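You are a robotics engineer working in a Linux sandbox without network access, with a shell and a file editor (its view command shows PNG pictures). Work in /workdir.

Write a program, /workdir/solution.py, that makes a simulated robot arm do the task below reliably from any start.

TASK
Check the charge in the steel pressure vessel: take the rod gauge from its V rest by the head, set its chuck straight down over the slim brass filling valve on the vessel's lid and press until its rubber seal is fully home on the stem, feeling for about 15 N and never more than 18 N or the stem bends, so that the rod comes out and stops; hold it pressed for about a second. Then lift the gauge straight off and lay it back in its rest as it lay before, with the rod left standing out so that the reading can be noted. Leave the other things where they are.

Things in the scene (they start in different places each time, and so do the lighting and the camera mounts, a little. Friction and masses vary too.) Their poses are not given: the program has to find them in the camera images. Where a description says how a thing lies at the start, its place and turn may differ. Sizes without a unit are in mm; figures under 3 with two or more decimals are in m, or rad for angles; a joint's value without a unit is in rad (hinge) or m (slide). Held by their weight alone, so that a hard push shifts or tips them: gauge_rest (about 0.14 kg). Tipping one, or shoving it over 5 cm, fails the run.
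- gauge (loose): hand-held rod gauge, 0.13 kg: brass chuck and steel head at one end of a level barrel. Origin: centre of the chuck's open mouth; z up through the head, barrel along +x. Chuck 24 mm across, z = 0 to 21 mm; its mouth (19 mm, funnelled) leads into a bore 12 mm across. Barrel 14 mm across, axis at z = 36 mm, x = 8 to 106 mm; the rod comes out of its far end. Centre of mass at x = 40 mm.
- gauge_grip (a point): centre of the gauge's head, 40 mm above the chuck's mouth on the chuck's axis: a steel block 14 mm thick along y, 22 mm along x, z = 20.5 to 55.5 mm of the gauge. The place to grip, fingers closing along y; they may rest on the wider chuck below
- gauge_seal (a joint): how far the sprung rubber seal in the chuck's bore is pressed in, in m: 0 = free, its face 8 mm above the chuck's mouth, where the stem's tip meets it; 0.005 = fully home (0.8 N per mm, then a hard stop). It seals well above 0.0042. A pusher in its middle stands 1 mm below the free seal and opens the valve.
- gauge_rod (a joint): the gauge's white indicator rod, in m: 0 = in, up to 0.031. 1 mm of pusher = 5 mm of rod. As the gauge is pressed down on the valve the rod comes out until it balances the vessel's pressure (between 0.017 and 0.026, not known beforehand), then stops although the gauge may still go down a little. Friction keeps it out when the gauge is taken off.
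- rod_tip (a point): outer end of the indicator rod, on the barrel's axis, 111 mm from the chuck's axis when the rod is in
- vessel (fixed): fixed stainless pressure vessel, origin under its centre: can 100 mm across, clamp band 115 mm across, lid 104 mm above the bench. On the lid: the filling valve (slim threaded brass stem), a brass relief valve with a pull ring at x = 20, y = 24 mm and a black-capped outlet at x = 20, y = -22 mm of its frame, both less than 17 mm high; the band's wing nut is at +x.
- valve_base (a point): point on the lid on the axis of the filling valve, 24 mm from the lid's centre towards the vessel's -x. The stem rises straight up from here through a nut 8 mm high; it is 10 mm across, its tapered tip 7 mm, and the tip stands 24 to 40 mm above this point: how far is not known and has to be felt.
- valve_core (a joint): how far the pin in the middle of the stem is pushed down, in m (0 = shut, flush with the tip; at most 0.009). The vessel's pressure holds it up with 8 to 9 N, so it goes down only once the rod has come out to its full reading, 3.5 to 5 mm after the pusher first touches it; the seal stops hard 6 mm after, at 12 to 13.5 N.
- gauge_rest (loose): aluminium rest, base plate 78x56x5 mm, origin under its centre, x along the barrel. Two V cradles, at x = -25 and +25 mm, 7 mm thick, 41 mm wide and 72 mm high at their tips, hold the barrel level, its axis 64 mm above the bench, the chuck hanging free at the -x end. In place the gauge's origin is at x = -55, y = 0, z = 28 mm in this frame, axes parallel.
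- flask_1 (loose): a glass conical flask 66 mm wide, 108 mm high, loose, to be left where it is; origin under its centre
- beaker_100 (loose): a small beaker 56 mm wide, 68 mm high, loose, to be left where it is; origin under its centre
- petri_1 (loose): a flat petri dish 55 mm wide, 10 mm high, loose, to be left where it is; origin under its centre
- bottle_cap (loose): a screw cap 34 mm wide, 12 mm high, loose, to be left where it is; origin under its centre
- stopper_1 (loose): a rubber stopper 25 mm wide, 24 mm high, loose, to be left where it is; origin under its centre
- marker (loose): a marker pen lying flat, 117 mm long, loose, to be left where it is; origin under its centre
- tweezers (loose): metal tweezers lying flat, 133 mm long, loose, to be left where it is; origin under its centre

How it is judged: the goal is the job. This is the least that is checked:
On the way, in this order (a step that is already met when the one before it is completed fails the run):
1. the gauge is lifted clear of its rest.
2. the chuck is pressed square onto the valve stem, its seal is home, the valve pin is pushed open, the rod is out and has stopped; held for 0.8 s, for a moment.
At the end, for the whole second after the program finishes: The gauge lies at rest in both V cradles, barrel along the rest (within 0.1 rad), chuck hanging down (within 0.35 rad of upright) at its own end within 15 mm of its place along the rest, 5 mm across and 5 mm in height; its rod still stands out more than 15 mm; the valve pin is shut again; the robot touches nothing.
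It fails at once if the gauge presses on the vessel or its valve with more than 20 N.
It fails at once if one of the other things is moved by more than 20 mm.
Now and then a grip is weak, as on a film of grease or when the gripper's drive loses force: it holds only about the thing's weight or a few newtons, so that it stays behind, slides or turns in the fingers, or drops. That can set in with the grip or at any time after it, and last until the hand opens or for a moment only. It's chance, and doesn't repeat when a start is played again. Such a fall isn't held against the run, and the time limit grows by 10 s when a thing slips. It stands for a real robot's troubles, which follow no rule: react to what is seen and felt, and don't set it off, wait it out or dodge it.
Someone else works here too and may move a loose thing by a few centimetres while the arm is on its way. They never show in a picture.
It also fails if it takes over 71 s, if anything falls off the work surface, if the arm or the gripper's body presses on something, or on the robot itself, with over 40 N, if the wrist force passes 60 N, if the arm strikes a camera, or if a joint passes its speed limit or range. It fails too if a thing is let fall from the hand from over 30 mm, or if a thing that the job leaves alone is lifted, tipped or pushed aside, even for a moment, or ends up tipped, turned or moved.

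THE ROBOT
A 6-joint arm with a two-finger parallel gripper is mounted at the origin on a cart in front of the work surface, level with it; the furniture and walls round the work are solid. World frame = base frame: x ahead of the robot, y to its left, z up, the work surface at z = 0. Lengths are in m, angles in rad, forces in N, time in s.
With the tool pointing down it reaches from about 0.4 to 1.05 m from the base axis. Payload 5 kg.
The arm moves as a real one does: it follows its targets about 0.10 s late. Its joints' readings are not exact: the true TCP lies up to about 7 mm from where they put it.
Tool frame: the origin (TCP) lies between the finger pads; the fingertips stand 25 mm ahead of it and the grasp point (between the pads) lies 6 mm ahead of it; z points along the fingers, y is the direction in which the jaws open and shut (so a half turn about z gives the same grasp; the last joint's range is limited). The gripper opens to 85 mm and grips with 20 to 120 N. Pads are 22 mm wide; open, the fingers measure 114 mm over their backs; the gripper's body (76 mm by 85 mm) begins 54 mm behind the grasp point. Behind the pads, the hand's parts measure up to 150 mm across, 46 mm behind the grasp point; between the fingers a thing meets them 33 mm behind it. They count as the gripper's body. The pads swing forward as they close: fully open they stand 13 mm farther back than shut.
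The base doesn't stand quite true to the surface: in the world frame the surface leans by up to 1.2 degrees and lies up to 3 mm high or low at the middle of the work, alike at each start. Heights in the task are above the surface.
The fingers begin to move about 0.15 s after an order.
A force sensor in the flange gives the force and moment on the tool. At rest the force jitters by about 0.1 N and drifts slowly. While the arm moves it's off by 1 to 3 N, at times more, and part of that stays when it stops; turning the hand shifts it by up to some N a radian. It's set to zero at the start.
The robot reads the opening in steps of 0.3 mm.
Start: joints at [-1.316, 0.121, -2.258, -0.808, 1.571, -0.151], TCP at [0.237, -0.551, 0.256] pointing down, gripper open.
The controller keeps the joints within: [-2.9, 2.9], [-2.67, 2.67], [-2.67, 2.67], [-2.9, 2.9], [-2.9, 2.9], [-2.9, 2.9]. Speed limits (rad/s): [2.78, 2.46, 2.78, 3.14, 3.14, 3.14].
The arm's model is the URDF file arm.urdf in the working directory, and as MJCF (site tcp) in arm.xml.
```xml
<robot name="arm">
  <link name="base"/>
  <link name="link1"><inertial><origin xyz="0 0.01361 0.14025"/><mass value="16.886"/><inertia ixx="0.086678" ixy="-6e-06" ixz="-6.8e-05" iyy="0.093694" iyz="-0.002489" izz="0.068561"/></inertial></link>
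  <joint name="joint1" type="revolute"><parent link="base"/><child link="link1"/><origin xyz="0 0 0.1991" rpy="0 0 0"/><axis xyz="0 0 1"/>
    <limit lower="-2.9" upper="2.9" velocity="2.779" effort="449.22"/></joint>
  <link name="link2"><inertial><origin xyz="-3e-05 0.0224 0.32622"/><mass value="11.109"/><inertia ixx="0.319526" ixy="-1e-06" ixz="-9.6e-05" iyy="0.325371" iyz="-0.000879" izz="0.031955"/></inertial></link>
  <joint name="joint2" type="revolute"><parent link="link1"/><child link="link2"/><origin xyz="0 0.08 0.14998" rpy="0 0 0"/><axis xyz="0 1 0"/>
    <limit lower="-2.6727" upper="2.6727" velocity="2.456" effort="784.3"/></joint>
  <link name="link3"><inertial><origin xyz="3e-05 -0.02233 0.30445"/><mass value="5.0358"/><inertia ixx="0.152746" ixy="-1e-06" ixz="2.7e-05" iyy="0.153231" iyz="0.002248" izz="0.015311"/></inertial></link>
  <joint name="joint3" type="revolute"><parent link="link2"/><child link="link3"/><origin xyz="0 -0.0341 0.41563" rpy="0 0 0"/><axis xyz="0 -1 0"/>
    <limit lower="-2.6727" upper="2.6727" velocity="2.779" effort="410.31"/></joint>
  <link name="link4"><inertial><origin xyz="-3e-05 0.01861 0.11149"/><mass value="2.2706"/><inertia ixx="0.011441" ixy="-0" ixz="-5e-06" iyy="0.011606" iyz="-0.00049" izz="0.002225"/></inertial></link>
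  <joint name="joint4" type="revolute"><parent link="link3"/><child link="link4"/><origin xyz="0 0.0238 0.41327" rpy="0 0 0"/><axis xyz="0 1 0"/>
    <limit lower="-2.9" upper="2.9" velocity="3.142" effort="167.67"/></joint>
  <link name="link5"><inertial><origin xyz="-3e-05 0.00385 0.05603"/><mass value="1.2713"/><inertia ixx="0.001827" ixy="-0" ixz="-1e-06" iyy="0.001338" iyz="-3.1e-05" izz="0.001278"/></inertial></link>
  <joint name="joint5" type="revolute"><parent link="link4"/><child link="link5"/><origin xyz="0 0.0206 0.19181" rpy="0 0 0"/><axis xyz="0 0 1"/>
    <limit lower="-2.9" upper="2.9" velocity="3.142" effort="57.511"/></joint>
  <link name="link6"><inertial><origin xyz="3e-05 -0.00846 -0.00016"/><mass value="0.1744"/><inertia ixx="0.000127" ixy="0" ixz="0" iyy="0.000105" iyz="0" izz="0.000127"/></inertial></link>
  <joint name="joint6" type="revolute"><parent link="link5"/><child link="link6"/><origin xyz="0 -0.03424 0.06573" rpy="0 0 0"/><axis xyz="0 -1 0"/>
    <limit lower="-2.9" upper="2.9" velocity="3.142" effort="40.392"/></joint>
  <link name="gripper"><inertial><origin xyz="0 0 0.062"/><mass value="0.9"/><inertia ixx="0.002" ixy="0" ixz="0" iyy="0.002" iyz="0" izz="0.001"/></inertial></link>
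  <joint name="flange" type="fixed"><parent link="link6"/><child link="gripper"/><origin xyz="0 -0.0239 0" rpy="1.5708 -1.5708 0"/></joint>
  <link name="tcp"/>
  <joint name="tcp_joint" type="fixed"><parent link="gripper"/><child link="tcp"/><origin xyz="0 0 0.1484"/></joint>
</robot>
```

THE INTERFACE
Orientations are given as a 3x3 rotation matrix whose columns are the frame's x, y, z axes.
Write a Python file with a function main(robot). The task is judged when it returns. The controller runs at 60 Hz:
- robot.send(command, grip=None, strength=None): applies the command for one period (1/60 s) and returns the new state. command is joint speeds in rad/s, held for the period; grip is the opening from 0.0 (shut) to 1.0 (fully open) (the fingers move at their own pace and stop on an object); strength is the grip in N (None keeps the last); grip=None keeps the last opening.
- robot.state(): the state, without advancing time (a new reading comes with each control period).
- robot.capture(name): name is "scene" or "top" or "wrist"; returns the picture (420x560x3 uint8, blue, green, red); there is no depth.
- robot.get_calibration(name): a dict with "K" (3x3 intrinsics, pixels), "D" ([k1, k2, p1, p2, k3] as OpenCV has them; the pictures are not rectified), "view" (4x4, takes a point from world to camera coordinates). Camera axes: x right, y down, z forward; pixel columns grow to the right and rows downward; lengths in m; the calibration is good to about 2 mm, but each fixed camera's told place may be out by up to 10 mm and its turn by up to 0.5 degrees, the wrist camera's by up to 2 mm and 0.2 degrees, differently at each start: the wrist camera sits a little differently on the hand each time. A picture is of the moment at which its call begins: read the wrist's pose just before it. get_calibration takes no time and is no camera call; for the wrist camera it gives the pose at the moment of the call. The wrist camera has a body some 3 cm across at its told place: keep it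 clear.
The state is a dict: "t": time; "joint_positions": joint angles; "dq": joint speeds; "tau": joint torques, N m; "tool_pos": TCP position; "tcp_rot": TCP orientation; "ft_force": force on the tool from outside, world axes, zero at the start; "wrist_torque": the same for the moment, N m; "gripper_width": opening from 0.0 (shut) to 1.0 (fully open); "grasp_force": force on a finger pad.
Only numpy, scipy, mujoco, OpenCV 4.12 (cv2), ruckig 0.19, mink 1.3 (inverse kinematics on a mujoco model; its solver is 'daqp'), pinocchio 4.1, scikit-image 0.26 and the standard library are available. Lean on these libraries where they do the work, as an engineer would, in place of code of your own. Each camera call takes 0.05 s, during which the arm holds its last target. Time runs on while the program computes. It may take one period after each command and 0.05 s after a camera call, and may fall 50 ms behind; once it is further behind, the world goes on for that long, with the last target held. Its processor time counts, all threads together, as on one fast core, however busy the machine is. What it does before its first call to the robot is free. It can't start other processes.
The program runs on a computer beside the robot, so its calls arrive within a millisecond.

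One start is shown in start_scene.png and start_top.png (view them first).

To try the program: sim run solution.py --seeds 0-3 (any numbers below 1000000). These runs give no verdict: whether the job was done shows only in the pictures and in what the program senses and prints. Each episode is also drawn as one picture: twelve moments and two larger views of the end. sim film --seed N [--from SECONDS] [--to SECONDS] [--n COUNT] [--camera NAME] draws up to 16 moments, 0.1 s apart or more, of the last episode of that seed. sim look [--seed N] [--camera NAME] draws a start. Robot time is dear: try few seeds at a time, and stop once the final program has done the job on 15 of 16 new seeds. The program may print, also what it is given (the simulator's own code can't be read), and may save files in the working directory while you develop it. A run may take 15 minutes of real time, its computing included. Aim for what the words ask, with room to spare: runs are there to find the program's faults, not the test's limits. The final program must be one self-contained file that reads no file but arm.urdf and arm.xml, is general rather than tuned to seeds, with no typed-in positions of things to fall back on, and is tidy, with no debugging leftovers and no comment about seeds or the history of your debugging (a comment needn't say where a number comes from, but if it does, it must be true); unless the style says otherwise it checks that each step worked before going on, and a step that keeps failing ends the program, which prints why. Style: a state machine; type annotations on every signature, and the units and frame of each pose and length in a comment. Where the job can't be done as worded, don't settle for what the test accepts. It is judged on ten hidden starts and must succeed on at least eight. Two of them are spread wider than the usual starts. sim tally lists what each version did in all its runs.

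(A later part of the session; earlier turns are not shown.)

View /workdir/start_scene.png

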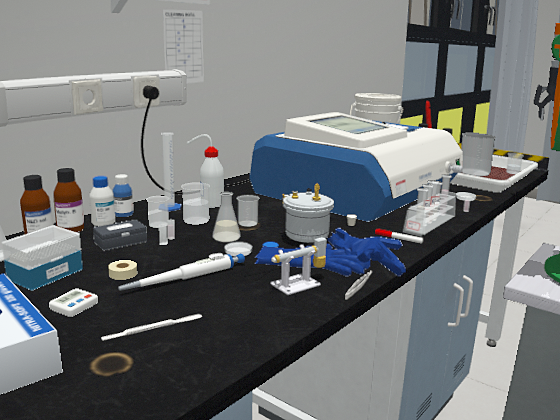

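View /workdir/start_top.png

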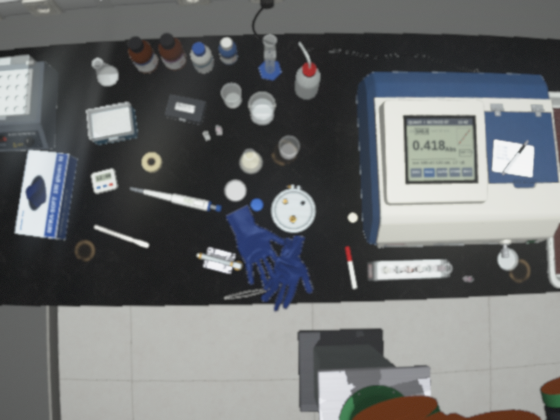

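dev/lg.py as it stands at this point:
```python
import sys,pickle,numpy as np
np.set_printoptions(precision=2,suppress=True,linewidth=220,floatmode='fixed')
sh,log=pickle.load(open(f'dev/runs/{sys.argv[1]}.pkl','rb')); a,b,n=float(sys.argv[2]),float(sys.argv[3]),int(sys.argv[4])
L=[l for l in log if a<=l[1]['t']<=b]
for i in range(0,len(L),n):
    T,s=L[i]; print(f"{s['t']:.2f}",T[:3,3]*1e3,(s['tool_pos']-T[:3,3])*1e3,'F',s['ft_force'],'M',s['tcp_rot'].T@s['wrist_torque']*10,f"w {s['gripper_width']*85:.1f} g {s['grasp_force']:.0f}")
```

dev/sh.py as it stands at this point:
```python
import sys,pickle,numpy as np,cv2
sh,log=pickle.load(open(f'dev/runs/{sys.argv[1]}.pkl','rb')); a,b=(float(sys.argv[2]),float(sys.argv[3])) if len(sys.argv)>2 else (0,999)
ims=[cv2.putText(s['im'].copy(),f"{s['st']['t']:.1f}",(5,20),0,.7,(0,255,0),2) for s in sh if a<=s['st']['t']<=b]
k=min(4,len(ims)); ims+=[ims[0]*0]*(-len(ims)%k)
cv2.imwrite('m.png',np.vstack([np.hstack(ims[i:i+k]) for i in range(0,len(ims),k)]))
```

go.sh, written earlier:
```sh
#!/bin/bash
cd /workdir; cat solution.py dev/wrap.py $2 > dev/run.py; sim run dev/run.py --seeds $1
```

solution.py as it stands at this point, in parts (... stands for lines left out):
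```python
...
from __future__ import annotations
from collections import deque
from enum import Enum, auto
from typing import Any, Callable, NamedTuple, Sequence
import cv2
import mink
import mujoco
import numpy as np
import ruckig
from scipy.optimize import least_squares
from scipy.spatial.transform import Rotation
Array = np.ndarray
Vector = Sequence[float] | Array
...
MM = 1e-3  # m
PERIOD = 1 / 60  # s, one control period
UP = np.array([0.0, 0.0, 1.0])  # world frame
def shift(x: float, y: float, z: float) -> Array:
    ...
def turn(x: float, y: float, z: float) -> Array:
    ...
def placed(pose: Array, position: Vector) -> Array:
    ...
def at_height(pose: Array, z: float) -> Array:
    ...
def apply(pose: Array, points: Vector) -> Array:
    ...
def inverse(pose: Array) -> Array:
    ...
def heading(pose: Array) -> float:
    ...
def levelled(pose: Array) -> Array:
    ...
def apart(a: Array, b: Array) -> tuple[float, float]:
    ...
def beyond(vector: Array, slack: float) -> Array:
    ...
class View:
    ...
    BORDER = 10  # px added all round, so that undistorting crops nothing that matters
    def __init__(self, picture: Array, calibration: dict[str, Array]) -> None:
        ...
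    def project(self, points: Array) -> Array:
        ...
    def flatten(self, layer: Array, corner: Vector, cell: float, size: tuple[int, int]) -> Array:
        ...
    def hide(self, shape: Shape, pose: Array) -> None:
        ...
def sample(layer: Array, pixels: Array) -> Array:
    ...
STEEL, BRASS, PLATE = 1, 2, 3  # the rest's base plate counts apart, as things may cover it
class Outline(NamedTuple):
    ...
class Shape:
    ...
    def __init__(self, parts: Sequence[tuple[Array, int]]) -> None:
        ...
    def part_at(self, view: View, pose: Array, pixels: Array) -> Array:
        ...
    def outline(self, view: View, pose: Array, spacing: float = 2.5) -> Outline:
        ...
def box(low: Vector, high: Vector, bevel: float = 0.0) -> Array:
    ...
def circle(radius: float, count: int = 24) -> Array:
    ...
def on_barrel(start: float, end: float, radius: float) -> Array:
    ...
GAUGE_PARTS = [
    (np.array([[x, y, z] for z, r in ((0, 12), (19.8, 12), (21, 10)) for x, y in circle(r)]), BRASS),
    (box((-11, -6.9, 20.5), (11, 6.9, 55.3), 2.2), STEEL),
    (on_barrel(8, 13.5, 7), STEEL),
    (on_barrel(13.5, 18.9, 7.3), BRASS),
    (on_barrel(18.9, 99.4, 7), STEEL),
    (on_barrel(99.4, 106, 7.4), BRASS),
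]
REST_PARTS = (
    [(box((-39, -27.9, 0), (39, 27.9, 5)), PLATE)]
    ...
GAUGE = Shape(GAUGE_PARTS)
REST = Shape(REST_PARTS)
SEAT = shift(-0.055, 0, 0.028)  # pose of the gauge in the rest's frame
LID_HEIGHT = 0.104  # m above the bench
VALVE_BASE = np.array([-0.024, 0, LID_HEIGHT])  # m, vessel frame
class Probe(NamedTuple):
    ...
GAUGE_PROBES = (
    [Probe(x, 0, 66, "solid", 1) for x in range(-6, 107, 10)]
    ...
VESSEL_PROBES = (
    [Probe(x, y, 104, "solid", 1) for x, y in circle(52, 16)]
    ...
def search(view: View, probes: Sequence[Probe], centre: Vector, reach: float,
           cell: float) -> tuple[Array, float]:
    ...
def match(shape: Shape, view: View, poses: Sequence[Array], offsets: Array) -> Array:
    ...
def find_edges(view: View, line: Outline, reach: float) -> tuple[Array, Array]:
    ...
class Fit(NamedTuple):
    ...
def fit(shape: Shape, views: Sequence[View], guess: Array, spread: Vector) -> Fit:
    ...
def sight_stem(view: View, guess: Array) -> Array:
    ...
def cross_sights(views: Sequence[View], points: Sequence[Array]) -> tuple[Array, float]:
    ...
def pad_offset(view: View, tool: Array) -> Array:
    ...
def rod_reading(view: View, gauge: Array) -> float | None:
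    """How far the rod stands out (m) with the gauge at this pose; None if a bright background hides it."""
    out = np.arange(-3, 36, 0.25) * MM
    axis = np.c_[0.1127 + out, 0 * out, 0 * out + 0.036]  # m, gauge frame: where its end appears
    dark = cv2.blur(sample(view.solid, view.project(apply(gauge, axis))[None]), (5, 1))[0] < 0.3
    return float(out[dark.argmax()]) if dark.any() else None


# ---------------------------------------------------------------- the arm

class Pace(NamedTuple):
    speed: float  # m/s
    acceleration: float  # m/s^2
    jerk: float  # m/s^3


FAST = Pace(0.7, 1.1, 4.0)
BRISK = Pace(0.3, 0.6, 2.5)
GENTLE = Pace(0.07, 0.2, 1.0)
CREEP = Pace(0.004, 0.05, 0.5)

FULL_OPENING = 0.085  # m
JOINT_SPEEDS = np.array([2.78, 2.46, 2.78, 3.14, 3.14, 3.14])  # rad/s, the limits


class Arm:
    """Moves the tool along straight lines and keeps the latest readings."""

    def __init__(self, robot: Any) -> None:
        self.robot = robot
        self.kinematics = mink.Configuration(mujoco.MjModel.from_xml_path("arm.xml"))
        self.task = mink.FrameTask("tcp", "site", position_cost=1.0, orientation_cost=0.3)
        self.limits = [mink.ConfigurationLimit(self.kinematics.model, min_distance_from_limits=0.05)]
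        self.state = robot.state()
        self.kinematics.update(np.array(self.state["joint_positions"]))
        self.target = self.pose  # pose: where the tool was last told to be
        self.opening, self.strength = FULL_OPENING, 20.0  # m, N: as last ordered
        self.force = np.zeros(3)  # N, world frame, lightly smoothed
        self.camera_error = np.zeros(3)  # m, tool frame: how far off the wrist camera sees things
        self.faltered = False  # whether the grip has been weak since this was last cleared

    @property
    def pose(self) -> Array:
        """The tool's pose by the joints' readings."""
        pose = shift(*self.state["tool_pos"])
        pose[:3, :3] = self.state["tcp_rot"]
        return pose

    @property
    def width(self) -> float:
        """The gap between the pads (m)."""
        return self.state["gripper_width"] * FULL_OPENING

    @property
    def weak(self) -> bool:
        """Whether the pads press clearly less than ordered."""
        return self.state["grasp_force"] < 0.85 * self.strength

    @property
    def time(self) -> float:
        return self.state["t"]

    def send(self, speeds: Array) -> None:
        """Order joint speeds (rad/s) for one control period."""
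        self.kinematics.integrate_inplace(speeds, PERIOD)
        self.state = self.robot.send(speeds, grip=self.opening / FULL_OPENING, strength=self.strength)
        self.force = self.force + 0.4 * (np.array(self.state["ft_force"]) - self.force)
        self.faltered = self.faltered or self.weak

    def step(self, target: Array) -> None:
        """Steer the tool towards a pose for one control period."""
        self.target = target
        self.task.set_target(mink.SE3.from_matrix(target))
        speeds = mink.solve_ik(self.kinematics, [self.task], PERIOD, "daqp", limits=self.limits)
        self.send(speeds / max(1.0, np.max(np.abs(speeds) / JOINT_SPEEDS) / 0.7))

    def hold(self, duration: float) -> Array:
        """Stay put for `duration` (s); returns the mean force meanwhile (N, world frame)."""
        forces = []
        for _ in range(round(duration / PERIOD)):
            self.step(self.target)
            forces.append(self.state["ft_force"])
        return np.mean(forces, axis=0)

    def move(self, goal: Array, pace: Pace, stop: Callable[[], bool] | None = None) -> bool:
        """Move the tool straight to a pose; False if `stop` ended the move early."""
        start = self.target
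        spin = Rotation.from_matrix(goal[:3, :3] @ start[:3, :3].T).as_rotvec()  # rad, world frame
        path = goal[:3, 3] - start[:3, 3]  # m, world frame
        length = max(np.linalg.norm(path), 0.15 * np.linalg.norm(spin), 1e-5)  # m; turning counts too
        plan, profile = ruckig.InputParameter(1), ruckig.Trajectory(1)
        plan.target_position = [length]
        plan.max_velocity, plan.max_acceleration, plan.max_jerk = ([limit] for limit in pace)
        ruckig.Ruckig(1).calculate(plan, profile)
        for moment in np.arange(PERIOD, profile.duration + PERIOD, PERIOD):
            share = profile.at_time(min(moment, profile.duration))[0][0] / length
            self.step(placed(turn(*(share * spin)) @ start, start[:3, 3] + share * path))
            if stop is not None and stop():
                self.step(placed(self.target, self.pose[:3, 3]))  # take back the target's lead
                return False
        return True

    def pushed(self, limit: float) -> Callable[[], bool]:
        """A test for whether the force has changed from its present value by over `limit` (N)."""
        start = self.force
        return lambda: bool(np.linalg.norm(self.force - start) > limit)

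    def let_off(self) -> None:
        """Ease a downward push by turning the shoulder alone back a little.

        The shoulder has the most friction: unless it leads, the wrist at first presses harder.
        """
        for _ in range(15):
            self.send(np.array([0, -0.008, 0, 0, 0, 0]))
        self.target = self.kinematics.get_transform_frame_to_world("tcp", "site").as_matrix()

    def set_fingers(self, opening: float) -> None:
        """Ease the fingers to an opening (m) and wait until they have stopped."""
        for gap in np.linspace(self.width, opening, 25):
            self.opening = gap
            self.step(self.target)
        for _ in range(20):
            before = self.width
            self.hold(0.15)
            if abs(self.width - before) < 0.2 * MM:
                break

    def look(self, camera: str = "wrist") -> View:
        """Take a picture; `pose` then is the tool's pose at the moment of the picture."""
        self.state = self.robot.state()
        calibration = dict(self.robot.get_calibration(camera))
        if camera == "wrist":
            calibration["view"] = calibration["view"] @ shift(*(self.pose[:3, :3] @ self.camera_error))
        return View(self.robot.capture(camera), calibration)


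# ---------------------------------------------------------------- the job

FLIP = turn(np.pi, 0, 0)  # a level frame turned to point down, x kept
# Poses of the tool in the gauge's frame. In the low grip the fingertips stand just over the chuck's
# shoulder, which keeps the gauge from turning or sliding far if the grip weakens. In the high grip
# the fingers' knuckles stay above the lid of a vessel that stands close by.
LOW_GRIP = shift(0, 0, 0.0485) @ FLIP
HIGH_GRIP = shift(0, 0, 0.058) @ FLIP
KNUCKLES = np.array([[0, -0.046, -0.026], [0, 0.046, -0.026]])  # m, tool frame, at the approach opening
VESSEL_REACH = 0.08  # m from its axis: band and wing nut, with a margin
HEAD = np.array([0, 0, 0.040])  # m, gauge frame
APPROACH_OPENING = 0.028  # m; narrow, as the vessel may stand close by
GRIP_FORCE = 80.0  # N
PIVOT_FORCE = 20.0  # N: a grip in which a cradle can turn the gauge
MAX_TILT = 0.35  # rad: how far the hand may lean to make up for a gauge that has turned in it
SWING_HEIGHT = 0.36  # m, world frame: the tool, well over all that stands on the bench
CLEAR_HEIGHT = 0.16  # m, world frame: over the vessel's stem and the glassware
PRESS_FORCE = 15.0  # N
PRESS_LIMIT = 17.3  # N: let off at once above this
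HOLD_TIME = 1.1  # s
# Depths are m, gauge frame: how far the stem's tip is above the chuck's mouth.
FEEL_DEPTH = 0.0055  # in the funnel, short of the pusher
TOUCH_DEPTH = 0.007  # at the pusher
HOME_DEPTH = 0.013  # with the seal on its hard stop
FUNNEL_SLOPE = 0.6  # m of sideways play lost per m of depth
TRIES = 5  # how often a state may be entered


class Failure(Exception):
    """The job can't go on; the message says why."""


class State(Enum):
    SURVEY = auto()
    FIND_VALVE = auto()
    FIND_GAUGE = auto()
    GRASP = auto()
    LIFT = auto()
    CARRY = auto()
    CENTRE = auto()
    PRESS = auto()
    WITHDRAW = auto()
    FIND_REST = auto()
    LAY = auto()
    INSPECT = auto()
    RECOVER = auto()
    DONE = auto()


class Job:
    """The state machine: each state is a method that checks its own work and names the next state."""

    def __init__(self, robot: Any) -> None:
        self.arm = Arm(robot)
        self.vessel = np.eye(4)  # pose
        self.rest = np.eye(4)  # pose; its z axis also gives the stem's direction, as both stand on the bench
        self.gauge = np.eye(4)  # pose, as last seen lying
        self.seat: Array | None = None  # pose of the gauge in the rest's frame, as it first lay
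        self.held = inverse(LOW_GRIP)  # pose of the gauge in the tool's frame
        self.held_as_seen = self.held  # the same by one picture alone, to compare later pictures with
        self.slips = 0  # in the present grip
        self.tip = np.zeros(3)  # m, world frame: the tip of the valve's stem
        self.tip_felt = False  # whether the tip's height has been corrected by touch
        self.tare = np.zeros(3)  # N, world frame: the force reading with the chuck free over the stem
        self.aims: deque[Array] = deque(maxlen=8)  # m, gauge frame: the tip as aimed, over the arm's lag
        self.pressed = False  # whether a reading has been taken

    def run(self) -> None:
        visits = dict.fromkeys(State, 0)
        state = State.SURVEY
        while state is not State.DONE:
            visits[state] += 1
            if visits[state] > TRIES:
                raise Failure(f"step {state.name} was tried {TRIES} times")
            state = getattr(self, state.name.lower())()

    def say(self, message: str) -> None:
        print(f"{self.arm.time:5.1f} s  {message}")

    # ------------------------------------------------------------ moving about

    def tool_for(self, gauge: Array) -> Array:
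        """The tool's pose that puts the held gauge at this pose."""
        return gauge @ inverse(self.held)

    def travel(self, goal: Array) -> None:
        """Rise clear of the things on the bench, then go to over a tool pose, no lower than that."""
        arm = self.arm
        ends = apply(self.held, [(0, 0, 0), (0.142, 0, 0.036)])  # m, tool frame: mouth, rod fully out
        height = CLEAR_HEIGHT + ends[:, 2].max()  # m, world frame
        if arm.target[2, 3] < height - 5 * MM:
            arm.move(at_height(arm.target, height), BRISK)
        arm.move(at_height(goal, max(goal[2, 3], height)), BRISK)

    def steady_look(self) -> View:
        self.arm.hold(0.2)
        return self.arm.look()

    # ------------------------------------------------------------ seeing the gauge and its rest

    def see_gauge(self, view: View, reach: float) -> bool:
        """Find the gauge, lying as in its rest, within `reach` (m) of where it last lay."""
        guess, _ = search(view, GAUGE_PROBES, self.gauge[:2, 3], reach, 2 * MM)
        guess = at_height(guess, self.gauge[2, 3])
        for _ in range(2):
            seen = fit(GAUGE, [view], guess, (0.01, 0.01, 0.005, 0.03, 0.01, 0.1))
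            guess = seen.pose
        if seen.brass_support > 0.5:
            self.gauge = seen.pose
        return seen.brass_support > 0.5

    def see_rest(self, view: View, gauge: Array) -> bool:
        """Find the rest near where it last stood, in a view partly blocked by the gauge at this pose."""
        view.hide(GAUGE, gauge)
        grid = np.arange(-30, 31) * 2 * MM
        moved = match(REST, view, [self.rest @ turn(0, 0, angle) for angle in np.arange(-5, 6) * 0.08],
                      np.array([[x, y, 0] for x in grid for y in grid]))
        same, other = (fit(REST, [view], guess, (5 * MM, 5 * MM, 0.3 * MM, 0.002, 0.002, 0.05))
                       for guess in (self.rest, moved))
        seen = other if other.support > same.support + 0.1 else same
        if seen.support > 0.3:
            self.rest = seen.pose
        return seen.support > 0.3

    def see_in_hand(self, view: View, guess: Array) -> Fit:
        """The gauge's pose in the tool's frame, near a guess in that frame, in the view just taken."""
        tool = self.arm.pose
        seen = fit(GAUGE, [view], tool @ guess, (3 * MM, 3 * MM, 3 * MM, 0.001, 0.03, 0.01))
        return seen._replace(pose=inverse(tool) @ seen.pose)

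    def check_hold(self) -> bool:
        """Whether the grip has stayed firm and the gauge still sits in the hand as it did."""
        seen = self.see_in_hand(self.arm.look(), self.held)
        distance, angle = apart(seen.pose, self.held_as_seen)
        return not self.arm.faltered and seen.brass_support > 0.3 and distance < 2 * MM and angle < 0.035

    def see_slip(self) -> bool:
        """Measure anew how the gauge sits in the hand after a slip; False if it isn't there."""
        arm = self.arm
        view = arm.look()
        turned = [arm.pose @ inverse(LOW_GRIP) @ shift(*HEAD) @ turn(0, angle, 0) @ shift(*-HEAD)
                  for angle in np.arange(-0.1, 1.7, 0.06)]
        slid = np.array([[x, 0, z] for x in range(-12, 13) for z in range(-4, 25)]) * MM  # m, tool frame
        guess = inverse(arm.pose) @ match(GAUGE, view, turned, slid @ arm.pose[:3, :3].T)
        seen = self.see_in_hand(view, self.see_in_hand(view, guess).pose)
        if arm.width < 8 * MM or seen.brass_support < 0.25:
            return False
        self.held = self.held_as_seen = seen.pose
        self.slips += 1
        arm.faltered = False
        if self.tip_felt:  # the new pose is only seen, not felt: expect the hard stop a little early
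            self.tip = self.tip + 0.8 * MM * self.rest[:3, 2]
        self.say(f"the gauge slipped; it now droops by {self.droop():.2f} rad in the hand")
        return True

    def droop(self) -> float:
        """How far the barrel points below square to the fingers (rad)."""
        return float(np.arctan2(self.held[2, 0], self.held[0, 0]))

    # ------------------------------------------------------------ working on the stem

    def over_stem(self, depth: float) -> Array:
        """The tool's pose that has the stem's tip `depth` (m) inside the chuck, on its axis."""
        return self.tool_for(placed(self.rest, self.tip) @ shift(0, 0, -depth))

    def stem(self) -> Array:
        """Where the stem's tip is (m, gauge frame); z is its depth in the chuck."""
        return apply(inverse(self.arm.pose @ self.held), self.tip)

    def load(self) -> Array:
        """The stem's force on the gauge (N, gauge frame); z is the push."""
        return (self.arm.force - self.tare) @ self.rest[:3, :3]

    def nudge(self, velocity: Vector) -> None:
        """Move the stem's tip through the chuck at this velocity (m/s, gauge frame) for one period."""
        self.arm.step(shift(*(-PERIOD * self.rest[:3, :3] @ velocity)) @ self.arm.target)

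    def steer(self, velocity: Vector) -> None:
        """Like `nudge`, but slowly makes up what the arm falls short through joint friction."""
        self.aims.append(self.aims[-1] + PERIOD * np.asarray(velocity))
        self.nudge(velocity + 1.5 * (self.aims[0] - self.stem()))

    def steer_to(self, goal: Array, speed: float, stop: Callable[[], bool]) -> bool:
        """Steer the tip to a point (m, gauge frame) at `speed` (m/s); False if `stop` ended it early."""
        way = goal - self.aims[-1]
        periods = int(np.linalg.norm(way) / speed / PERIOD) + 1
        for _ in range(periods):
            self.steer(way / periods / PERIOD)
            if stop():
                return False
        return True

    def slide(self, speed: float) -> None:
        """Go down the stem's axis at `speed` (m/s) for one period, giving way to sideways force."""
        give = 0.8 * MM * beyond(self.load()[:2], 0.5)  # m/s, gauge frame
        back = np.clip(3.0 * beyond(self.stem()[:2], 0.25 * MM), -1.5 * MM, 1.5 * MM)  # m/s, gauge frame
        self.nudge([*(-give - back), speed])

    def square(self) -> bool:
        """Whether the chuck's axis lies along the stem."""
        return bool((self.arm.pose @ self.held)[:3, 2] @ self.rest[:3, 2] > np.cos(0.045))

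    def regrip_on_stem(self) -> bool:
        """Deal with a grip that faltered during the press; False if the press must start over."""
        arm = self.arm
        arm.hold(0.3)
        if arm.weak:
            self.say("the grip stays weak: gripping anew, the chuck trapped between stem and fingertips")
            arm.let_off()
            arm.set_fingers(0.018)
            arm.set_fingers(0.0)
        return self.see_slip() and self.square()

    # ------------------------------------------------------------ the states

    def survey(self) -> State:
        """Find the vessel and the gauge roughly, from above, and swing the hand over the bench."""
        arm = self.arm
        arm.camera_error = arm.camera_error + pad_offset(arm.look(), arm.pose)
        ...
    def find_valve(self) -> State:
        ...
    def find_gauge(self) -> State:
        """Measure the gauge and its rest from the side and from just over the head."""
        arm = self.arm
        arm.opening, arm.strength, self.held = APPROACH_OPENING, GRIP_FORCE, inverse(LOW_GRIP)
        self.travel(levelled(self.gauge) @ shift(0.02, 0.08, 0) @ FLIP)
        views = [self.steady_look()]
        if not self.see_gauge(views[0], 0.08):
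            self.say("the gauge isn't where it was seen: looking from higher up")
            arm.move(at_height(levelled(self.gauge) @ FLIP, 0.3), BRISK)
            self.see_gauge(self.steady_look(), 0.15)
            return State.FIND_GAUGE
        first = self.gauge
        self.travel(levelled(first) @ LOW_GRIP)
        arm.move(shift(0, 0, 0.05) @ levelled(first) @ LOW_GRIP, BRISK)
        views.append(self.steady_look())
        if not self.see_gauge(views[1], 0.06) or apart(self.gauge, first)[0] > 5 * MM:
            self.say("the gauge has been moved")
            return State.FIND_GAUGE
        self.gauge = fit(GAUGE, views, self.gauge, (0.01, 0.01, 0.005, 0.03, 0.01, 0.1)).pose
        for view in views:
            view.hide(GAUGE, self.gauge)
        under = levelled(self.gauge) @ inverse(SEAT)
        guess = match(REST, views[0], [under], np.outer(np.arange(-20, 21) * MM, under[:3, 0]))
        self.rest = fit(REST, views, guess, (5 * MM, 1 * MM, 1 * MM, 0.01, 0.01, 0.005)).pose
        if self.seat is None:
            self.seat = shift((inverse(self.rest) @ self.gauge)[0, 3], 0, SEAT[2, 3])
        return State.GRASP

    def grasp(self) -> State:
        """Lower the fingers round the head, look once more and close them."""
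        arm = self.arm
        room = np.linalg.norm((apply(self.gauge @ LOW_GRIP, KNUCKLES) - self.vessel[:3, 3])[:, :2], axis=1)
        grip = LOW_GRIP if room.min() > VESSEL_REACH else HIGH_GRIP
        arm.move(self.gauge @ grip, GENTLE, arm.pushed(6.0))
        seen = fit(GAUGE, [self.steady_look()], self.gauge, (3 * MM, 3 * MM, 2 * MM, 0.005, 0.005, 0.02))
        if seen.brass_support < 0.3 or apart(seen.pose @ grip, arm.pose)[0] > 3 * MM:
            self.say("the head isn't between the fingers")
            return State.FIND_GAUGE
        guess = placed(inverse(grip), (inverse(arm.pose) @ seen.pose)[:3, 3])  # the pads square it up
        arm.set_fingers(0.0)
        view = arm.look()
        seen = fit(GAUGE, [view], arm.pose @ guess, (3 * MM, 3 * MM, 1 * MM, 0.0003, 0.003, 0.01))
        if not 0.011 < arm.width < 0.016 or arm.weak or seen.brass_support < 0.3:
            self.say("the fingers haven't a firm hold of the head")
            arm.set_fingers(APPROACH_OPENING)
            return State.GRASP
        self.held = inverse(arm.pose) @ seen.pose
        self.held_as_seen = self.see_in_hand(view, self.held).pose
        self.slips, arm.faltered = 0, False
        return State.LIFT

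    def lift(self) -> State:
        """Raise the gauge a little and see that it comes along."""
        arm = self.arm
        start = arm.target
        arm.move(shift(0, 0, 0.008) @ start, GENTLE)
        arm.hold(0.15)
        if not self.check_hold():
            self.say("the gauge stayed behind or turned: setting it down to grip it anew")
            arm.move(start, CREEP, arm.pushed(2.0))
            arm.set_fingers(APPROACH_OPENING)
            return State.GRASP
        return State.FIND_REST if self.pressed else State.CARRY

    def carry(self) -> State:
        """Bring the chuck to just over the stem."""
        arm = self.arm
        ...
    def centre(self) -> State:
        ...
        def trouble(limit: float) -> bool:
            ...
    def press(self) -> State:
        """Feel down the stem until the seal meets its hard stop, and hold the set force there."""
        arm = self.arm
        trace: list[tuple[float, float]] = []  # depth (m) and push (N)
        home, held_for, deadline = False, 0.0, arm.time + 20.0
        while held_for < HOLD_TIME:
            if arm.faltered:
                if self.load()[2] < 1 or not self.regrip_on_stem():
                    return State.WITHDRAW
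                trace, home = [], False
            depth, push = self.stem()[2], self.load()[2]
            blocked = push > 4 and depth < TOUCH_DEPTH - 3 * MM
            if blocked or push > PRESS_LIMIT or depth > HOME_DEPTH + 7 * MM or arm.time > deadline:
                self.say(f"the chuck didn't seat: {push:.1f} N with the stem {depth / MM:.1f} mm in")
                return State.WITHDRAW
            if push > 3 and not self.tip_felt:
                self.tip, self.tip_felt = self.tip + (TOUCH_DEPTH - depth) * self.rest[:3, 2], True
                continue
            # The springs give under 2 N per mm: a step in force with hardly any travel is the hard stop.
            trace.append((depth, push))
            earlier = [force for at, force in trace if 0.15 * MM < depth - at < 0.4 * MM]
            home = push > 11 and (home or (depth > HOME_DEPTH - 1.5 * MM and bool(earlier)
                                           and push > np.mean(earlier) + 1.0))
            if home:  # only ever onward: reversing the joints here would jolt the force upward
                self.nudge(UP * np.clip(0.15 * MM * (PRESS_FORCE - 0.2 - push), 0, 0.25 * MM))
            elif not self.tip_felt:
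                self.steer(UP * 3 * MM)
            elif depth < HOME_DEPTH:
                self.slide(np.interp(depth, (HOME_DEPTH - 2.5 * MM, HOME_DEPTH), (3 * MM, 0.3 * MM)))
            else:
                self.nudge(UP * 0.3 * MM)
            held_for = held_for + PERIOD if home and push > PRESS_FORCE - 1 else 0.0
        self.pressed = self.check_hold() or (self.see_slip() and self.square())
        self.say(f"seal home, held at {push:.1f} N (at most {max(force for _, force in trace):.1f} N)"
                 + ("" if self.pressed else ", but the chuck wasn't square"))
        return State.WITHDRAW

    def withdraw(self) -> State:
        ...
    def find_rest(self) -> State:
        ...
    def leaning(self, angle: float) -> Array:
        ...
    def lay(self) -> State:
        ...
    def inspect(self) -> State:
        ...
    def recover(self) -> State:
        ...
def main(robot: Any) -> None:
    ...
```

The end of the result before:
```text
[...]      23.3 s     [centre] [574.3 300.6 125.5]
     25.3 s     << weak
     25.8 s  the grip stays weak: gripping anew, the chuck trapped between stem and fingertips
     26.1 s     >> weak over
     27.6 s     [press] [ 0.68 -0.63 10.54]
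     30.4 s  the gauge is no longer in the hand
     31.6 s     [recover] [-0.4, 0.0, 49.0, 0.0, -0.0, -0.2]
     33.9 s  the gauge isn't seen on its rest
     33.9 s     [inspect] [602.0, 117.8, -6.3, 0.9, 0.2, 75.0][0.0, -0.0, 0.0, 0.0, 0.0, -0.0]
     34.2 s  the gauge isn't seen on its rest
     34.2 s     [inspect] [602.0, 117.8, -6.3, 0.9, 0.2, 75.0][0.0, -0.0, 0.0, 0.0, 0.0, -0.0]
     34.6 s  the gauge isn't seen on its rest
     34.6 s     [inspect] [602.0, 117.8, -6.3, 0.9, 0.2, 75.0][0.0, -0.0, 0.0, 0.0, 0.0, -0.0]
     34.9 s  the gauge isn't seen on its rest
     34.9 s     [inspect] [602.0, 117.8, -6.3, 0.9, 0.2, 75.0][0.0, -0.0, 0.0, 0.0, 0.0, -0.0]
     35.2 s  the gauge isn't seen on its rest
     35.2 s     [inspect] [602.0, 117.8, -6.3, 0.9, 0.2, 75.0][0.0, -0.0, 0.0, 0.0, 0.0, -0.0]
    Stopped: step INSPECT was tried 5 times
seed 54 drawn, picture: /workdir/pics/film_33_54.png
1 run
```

```bash
cd /workdir && python dev/lg.py 3384 15.2 16.6 4; echo; python dev/lg.py 4342 25.2 30.5 5; python dev/sh.py 3384 17 19; cp m.png m2.png; python dev/sh.py 4342 22 31; sim film --seed 54 --from 25.2 --to 28 --n 12 --camera wrist
```

View /workdir/m.png

View /workdir/pics/film_32_39.png

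```text
15.21 [666.65  72.86 208.56] [ 0.78 -0.01  2.52] F [-0.73 -0.64 -1.42] M [-0.17 -0.55 -0.37] w 12.9 g 78
15.28 [666.65  72.86 208.99] [ 0.75 -0.02  3.00] F [-0.81 -1.03 -1.41] M [-0.28 -0.51 -0.25] w 12.9 g 78
15.34 [666.65  72.86 209.01] [ 0.30 -0.01  1.53] F [-1.58 -1.35 -1.39] M [-0.17 -0.41 -0.38] w 12.9 g 78
15.41 [666.53  73.07 209.01] [-0.12 -0.18 -0.58] F [-1.20 -0.70 -1.42] M [-0.21 -0.33 -0.29] w 12.9 g 78
15.47 [665.94  74.07 209.01] [ 0.11 -1.15 -2.11] F [-0.98 -1.00 -0.82] M [-0.36  0.20 -0.16] w 14.0 g 1
15.54 [664.51  76.52 209.01] [ 1.46 -3.09 -2.39] F [-0.95 -1.32 -0.05] M [-0.29  0.03 -0.31] w 14.0 g 0
15.61 [661.87  81.01 209.01] [ 3.88 -6.03 -1.81] F [-1.41 -1.20  0.48] M [-0.32 -0.08 -0.36] w 14.0 g 0
15.68 [657.89  87.79 209.01] [ 6.50 -9.50 -1.05] F [-2.36 -2.67  0.23] M [-0.58 -0.24 -0.38] w 14.0 g 0
15.74 [652.55  96.87 209.01] [  8.57 -12.98  -0.45] F [-1.08 -1.97 -0.81] M [-0.53 -0.26 -0.39] w 14.0 g 0
15.81 [645.87 108.25 209.01] [ 10.11 -16.33  -0.20] F [-1.01 -2.00 -0.45] M [-0.43 -0.30 -0.36] w 14.0 g 0
15.88 [637.86 121.89 209.01] [ 11.47 -19.36  -0.04] F [-1.81 -1.12 -0.86] M [-0.40 -0.20 -0.24] w 14.0 g 0
15.94 [628.78 137.35 209.01] [ 12.83 -21.82   0.27] F [-1.99 -2.20  0.62] M [-0.29 -0.16 -0.20] w 14.0 g 0
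16.01 [619.01 153.98 209.01] [ 13.87 -23.56   0.58] F [-0.40 -1.31  0.62] M [-0.30 -0.10 -0.39] w 14.0 g 0
16.07 [608.92 171.16 209.01] [ 14.37 -24.44   0.80] F [-0.82 -1.80 -0.61] M [-0.29 -0.01 -0.37] w 14.0 g 0
16.14 [598.79 188.41 209.01] [ 14.37 -24.52   0.93] F [-0.94 -2.66  0.10] M [-0.16 -0.00 -0.41] w 14.0 g 0
16.21 [588.67 205.66 209.01] [ 14.12 -24.34   1.04] F [-1.04 -2.47  0.55] M [-0.07  0.08 -0.31] w 14.0 g 0
16.27 [578.54 222.90 209.01] [ 14.00 -24.18   1.16] F [-2.50 -2.41  0.88] M [-0.01  0.21 -0.39] w 8.1 g 0
16.34 [568.41 240.15 209.01] [ 13.90 -24.09   1.19] F [-1.68 -1.33  1.13] M [-0.14 -0.01 -0.34] w 0.3 g 0
16.41 [558.28 257.39 209.01] [ 13.88 -24.08   1.24] F [-0.68 -1.27  0.71] M [-0.19  0.04 -0.38] w 0.0 g 0
16.48 [548.15 274.64 209.01] [ 13.83 -24.14   1.21] F [-1.10 -2.89  0.99] M [-0.16  0.05 -0.32] w 0.0 g 0
16.54 [538.03 291.88 209.01] [ 13.77 -24.20   1.16] F [-0.54 -1.86 -0.23] M [-0.14 -0.00 -0.37] w 0.0 g 0

25.21 [573.43 300.14 162.94] [1.63 1.03 2.18] F [3.54 5.02 7.26] M [-0.84  1.71 -0.53] w 12.9 g 79
25.29 [573.41 300.10 162.69] [1.68 1.04 2.21] F [3.73 5.17 7.41] M [-1.10  2.08 -0.51] w 12.9 g 79
25.38 [573.38 300.07 162.44] [1.70 1.10 2.26] F [3.67 5.30 7.34] M [-1.17  2.14 -0.49] w 12.9 g 79
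25.46 [573.36 300.04 162.19] [1.67 1.08 2.23] F [4.14 5.12 5.57] M [-2.45  2.99 -0.44] w 13.7 g 28
25.54 [573.36 300.04 162.19] [1.69 1.13 2.09] F [4.03 5.06 8.03] M [-2.10  2.60 -0.42] w 14.0 g 6
25.62 [573.36 300.04 162.19] [1.69 1.10 1.94] F [4.04 5.18 7.99] M [-2.15  2.78 -0.42] w 14.0 g 6
25.71 [573.36 300.04 162.19] [1.70 1.12 1.96] F [3.57 5.12 7.62] M [-1.96  2.78 -0.46] w 14.0 g 6
25.79 [573.36 300.04 162.19] [1.67 1.11 1.93] F [3.88 5.16 7.76] M [-1.97  2.83 -0.50] w 14.0 g 6
25.88 [573.36 300.04 162.19] [1.68 1.13 1.94] F [4.07 5.31 7.97] M [-2.09  2.89 -0.50] w 14.0 g 6
25.96 [573.36 300.04 162.19] [1.62 1.14 1.87] F [3.65 5.31 7.92] M [-2.18  2.91 -0.43] w 14.0 g 6
26.04 [573.71 300.16 163.47] [1.35 0.98 0.66] F [4.01 5.06 7.98] M [-2.21  2.87 -0.46] w 14.0 g 6
26.12 [573.71 300.16 163.47] [1.34 0.98 0.73] F [3.58 5.34 5.40] M [-1.69  2.52 -0.51] w 14.0 g 5
26.21 [573.71 300.16 163.47] [1.31 0.99 0.74] F [3.78 5.19 4.93] M [-2.83  3.25 -0.44] w 14.0 g 5
26.29 [573.71 300.16 163.47] [1.07 0.90 0.59] F [ 2.32  4.34 -0.57] M [-0.32  1.22 -0.52] w 14.8 g 0
26.38 [573.71 300.16 163.47] [0.65 0.76 0.26] F [3.59 5.90 1.17] M [-0.89  3.68 -0.60] w 15.9 g 1
26.46 [573.71 300.16 163.47] [0.40 0.66 0.16] F [3.71 4.57 0.11] M [-0.54  1.33 -0.62] w 16.7 g 0
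26.54 [573.71 300.16 163.47] [0.27 0.61 0.23] F [3.27 4.32 0.36] M [-0.61  1.27 -0.63] w 17.5 g 0
26.62 [573.71 300.16 163.47] [0.27 0.62 0.41] F [ 3.36  4.39 -0.08] M [-0.54  1.36 -0.63] w 18.0 g 0
26.71 [573.71 300.16 163.47] [0.37 0.56 0.62] F [3.60 4.81 0.15] M [-0.66  1.46 -0.52] w 18.0 g 0
26.79 [573.71 300.16 163.47] [0.40 0.39 0.62] F [3.26 4.63 0.19] M [-0.68  1.30 -0.68] w 18.0 g 0
26.88 [573.71 300.16 163.47] [0.48 0.32 0.65] F [3.02 4.24 0.23] M [-0.62  1.34 -0.60] w 18.0 g 0
26.96 [573.71 300.16 163.47] [0.48 0.24 0.61] F [3.35 4.14 0.24] M [-0.63  1.30 -0.68] w 15.3 g 0
27.04 [573.71 300.16 163.47] [0.47 0.26 0.59] F [ 3.34  4.95 -0.08] M [-0.63  1.44 -0.73] w 11.6 g 0
27.12 [573.71 300.16 163.47] [0.39 0.18 0.49] F [3.45 4.64 0.15] M [-0.72  1.34 -0.73] w 7.8 g 0
27.21 [573.71 300.16 163.47] [0.34 0.16 0.46] F [3.68 4.39 0.17] M [-0.68  1.35 -0.76] w 4.0 g 0
27.29 [573.71 300.16 163.47] [0.32 0.17 0.43] F [ 3.30  4.51 -0.06] M [-0.70  1.37 -0.74] w 0.3 g 0
27.38 [573.71 300.16 163.47] [0.36 0.18 0.48] F [3.22 4.38 0.13] M [-0.64  1.32 -0.77] w 0.0 g 0
27.46 [573.71 300.16 163.47] [0.32 0.20 0.46] F [3.50 4.63 0.09] M [-0.61  1.35 -0.75] w 0.0 g 0
27.54 [573.71 300.16 163.47] [0.31 0.16 0.45] F [ 3.40  4.61 -0.12] M [-0.64  1.41 -0.84] w 0.0 g 0
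27.93 [573.71 300.16 163.47] [0.27 0.19 0.41] F [ 3.42  4.61 -0.05] M [-0.62  1.37 -0.83] w 0.0 g 0
28.01 [573.71 300.16 163.47] [0.32 0.15 0.49] F [3.43 4.42 0.22] M [-0.59  1.28 -0.75] w 0.0 g 0
28.09 [573.71 300.16 163.47] [0.40 0.22 0.85] F [3.37 4.12 0.52] M [-0.70  1.38 -0.73] w 0.0 g 0
28.18 [574.10 300.31 164.88] [ 0.19  0.06 -0.03] F [ 3.43  4.60 -0.18] M [-0.74  1.35 -0.66] w 0.0 g 0
28.26 [574.18 300.36 165.22] [0.21 0.11 0.17] F [3.08 4.74 0.25] M [-0.59  1.31 -0.64] w 0.0 g 0
28.34 [574.24 300.40 165.56] [0.09 0.01 0.02] F [3.14 4.64 0.41] M [-0.51  1.41 -0.58] w 0.0 g 0
28.43 [574.33 300.47 165.93] [-0.10 -0.06 -0.21] F [2.75 4.45 0.09] M [-0.58  1.43 -0.63] w 0.0 g 0
28.51 [574.44 300.54 166.35] [-0.33 -0.16 -0.47] F [ 3.15  4.77 -0.12] M [-0.50  1.46 -0.56] w 0.0 g 0
28.59 [574.58 300.62 166.80] [-0.58 -0.30 -0.78] F [ 3.34  4.48 -0.49] M [-0.62  1.49 -0.69] w 0.0 g 0
28.68 [574.74 300.71 167.33] [-0.61 -0.33 -0.88] F [ 3.30  4.66 -0.67] M [-0.55  1.49 -0.78] w 0.0 g 0
28.76 [574.83 300.76 168.02] [-0.14 -0.20 -0.72] F [3.24 4.47 0.04] M [-0.57  1.56 -0.66] w 0.0 g 0
28.84 [574.85 300.76 168.97] [ 0.28 -0.09 -0.75] F [ 2.90  4.61 -0.25] M [-0.62  1.73 -0.54] w 0.0 g 0
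28.93 [574.84 300.76 170.11] [ 0.40 -0.04 -0.99] F [ 2.98  4.64 -0.76] M [-0.68  1.67 -0.58] w 0.0 g 0
29.01 [574.82 300.77 171.28] [ 0.36 -0.09 -1.08] F [ 3.26  4.35 -0.50] M [-0.60  1.68 -0.45] w 0.0 g 0
29.09 [574.81 300.78 172.45] [ 0.40 -0.08 -0.85] F [ 3.45  4.90 -0.48] M [-0.59  1.83 -0.57] w 0.0 g 0
29.18 [574.79 300.78 173.61] [ 0.53 -0.10 -0.63] F [ 3.10  4.43 -0.87] M [-0.57  1.78 -0.67] w 0.0 g 0
29.26 [574.75 300.79 174.78] [ 0.61 -0.05 -0.54] F [ 2.87  5.18 -0.25] M [-0.68  1.64 -0.63] w 0.0 g 0
29.34 [574.73 300.79 175.27] [ 0.59 -0.09  0.04] F [ 3.53  4.74 -0.69] M [-0.48  1.62 -0.56] w 0.0 g 0
29.43 [574.73 300.79 175.64] [ 0.68 -0.02  0.65] F [ 3.13  4.45 -0.65] M [-0.62  1.73 -0.54] w 0.0 g 0
29.51 [574.75 300.79 176.91] [ 0.59 -0.02 -0.38] F [ 3.28  4.59 -0.42] M [-0.58  1.66 -0.58] w 0.0 g 0
29.59 [574.79 300.78 179.03] [ 0.25 -0.17 -2.43] F [ 3.12  4.54 -0.60] M [-0.62  1.53 -0.63] w 0.0 g 0
29.68 [574.83 300.78 181.45] [-0.02 -0.21 -3.60] F [ 3.10  4.32 -0.91] M [-0.60  1.53 -0.70] w 0.0 g 0
29.76 [574.86 300.78 183.57] [ 0.15 -0.09 -2.79] F [ 2.89  4.69 -0.87] M [-0.41  1.66 -0.47] w 0.0 g 0
29.84 [574.88 300.78 184.85] [ 0.56  0.16 -0.62] F [2.59 4.61 0.10] M [-0.51  1.63 -0.51] w 0.0 g 0
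29.93 [574.88 300.78 185.23] [0.93 0.33 1.60] F [ 3.15  3.64 -0.27] M [-0.54  1.50 -0.59] w 0.0 g 0
30.06 [574.89 300.78 185.25] [0.88 0.34 2.08] F [3.02 4.56 0.08] M [-0.58  1.51 -0.62] w 0.0 g 0
30.14 [574.89 300.78 185.25] [0.77 0.25 1.58] F [ 3.04  4.77 -0.37] M [-0.66  1.58 -0.57] w 0.0 g 0
30.23 [574.89 300.78 185.25] [0.59 0.24 0.97] F [ 3.10  4.78 -0.38] M [-0.61  1.60 -0.53] w 0.0 g 0
30.31 [574.89 300.78 185.25] [0.52 0.21 0.66] F [ 3.24  4.75 -0.47] M [-0.60  1.65 -0.59] w 0.0 g 0
30.39 [574.89 300.78 185.25] [0.49 0.18 0.52] F [ 3.19  4.41 -0.13] M [-0.55  1.59 -0.51] w 0.0 g 0
picture: /workdir/pics/part_0_54.png
```

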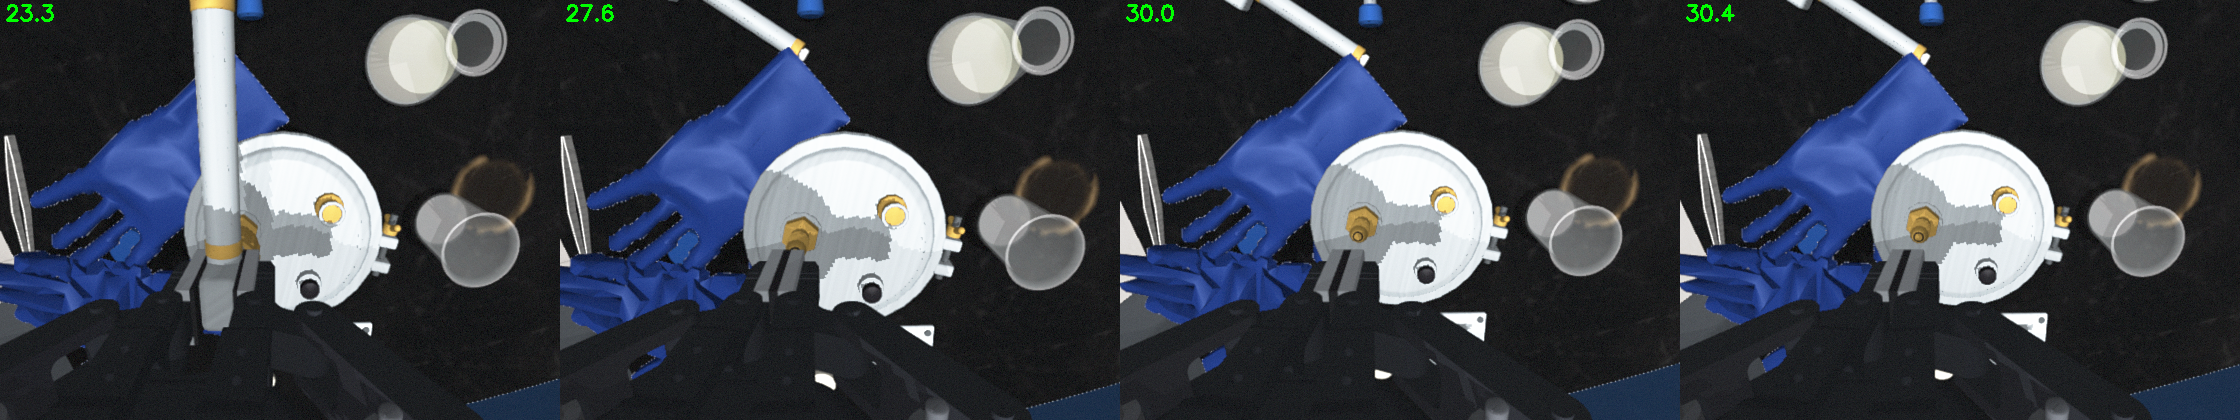

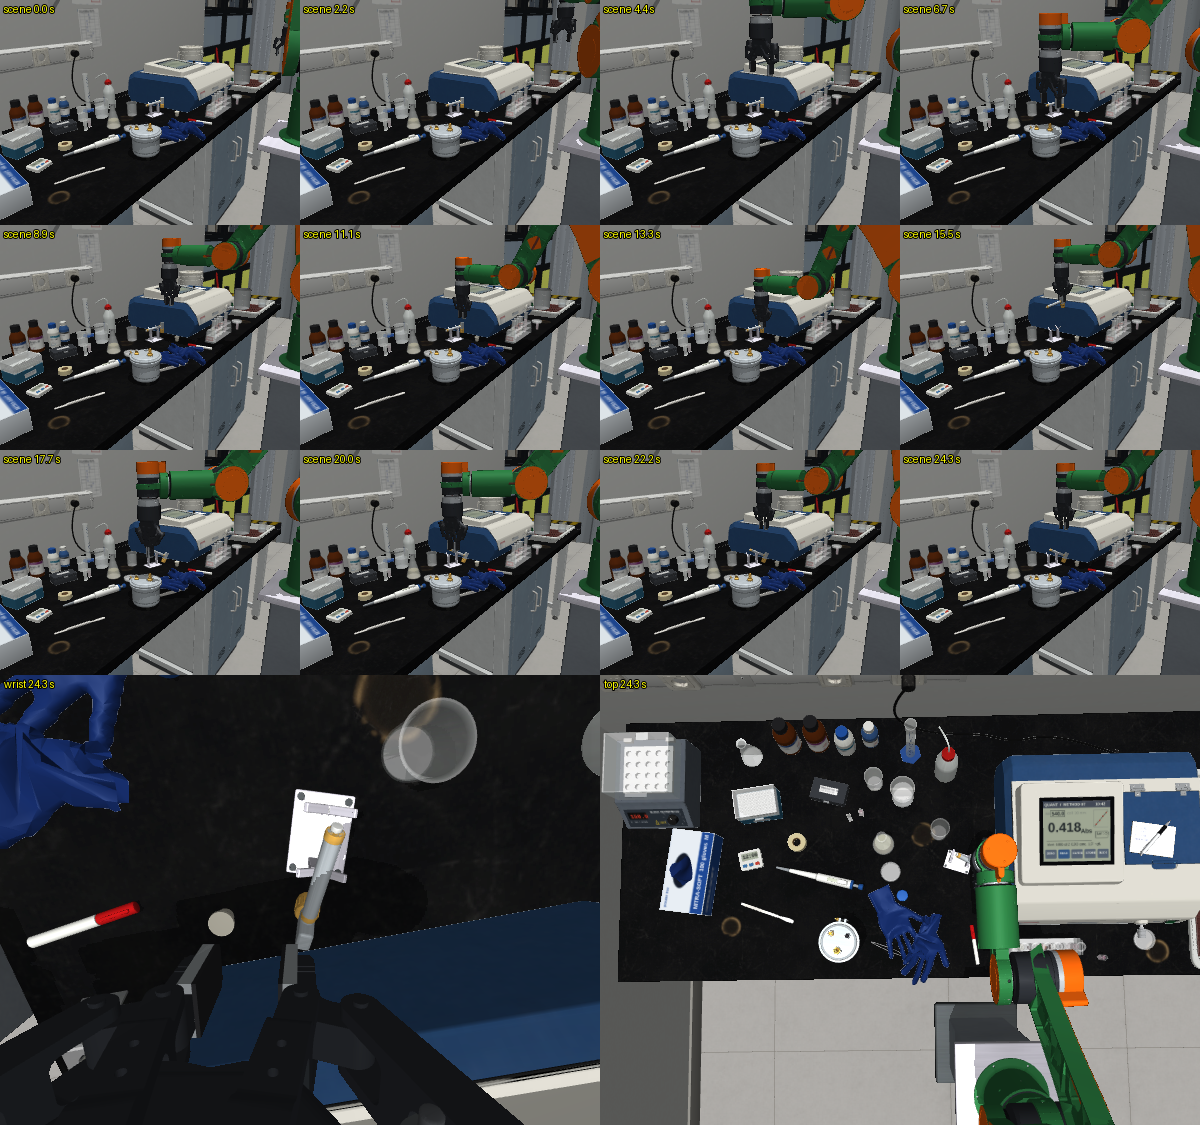

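```bash
cd /workdir && python - <<'E'
s=open('solution.py').read()
def rep(a,b,n=1):
    global s
    assert s.count(a)==n,(a,s.count(a))
    s=s.replace(a,b)
a=s.index("    def regrip_on_stem("); b=s.index("    # ------------------------------------------------------------ the states")
s=s[:a]+'''    def may_press_on(self) -> bool:
        """After a slip on the stem: whether the gauge has come to rest square and firmly held."""
        self.arm.hold(0.3)
        return not self.arm.weak and self.see_slip() and self.square()

'''+s[b:]
rep("not self.regrip_on_stem():","not self.may_press_on():")
rep('''        arm.set_fingers(APPROACH_OPENING)
        return State.INSPECT

    def inspect(self) -> State:
        """Draw back and see that the gauge lies in its place with the rod out."""
        self.held, self.gauge = inverse(LOW_GRIP), self.rest @ self.seat
''','''        arm.set_fingers(APPROACH_OPENING)
        self.gauge = self.rest @ self.seat
        return State.INSPECT if self.pressed else State.GRASP

    def inspect(self) -> State:
        """Draw back and see that the gauge lies in its place with the rod out."""
        self.held = inverse(LOW_GRIP)
''')
rep('''        guess = placed(inverse(grip), (inverse(arm.pose) @ seen.pose)[:3, 3])  # the pads square it up
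''','''        guess = placed(inverse(grip), (inverse(arm.pose) @ seen.pose)[:3, 3])  # the pads square it up
        arm.strength = GRIP_FORCE
''')
rep("arm.opening, arm.strength, self.held = APPROACH_OPENING, GRIP_FORCE, inverse(LOW_GRIP)","arm.opening, self.held = APPROACH_OPENING, inverse(LOW_GRIP)")
open('solution.py','w').write(s)
E
cat > dev/h_turn.py <<'E'

def _turned(job,theta,after='lift'):
    f=job.lift; done=[]
    def lift():
        if done: return f()
        done.append(1); arm=job.arm; T=arm.target; G=T@job.held
        arm.set_fingers(APPROACH_OPENING)
        arm.move(shift(0,0,.004+.008*theta)@G@shift(*HEAD)@turn(0,-theta,0)@shift(*-HEAD)@inverse(G)@T,BRISK); arm.hold(.3)
        arm.set_fingers(0); arm.move(shift(0,0,.15)@arm.target,BRISK); arm.move(shift(0,0,.17)@T,BRISK); arm.faltered=True; job.say('  << turned')
        job.pressed=_PRESSED
        return State.RECOVER
    job.lift=lift
_PRESSED=False
E
(cat dev/h_turn.py; echo "def _hack(job): _turned(job,.2)") > dev/h.py; dev/go.sh 14 dev/h.py; (cat dev/h_turn.py; echo "def _hack(job): _turned(job,.7)") > dev/h.py; dev/go.sh 32 dev/h.py
```

```text
seed 14: ran (50.92 s, 1.73 s of it while the program computed)
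  peaks (forces smoothed over 0.04 s; joint_speed as a share of its limit): {'wrist_N': 13.3, 'joint_speed': 0.76}
  printed:
    tag 9681
      3.7 s     [survey] [-0.6  0.5  0.7]
      6.5 s     [find_valve] [417.4 503.5 134.9]
     10.8 s     [find_gauge] [563.3, 196.1, 23.4, 1.2, 0.7, 102.1][-55.0, -0.0, 29.3, 0.2, 0.7, 0.1]
     13.0 s     [grasp] [-0.0, 0.2, 48.9, 0.0, -0.1, -0.4]
     17.5 s    << turned
     17.9 s  the gauge slipped; it now droops by 0.19 rad in the hand
     17.9 s     [recover] [-8.8, 0.0, 53.9, 0.0, -11.1, -0.1]
     27.6 s     [centre] [418.1 503.1 134.9]
     34.8 s  seal home, held at 14.8 N (at most 14.8 N)
     34.8 s     [press] [-0.26  0.06 13.55]
     40.6 s     [find_rest] [550.0, 250.1, -6.0, 1.0, 0.0, 102.2]
     49.1 s  gauge back within 0.8 mm of its place; the rod stands out 20 mm
     49.1 s     [inspect] [550.3, 249.8, -5.9, 1.0, 0.1, 102.2][-0.2, -0.4, 0.7, -0.2, 0.5, -0.0]
seed 14 drawn, picture: /workdir/pics/film_34_14.png
1 run
seed 32: ran (65.97 s, 2.45 s of it while the program computed)
  peaks (forces smoothed over 0.04 s; joint_speed as a share of its limit): {'wrist_N': 15.74, 'joint_speed': 0.71}
  printed:
    tag 0338
      3.7 s     [survey] [ 0.6 -0.1 -0.6]
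      6.4 s     [find_valve] [468.3 520.2 135.4]
     10.7 s     [find_gauge] [612.5, 224.7, 21.8, 1.4, 0.8, 99.9][-55.7, 0.1, 28.7, 0.4, 0.7, 0.1]
     12.8 s     [grasp] [0.0, 0.1, 48.8, 0.0, -0.0, -0.1]
     18.1 s    << turned
     18.5 s  the gauge slipped; it now droops by 0.69 rad in the hand
     18.5 s     [recover] [-31.2, -0.1, 49.1, -0.0, -39.3, 0.1]
     20.8 s     [find_rest] [601.4, 279.7, -6.9, 1.0, 0.1, 99.6]
     30.2 s     [grasp] [2.0, -0.3, 49.6, 0.0, -0.1, -0.0]
     41.3 s     [centre] [468.8 519.7 135.4]
     49.2 s  seal home, held at 14.7 N (at most 14.8 N)
     49.2 s     [press] [-0.31  0.11 13.58]
     55.0 s     [find_rest] [601.9, 279.6, -6.8, 0.9, 0.1, 99.6]
     64.1 s  gauge back within 0.8 mm of its place; the rod stands out 20 mm
     64.1 s     [inspect] [602.2, 279.4, -6.7, 0.9, 0.1, 99.6][0.5, -0.6, 0.2, -0.5, 0.4, -0.1]
seed 32 drawn, picture: /workdir/pics/film_35_32.png
1 run
```

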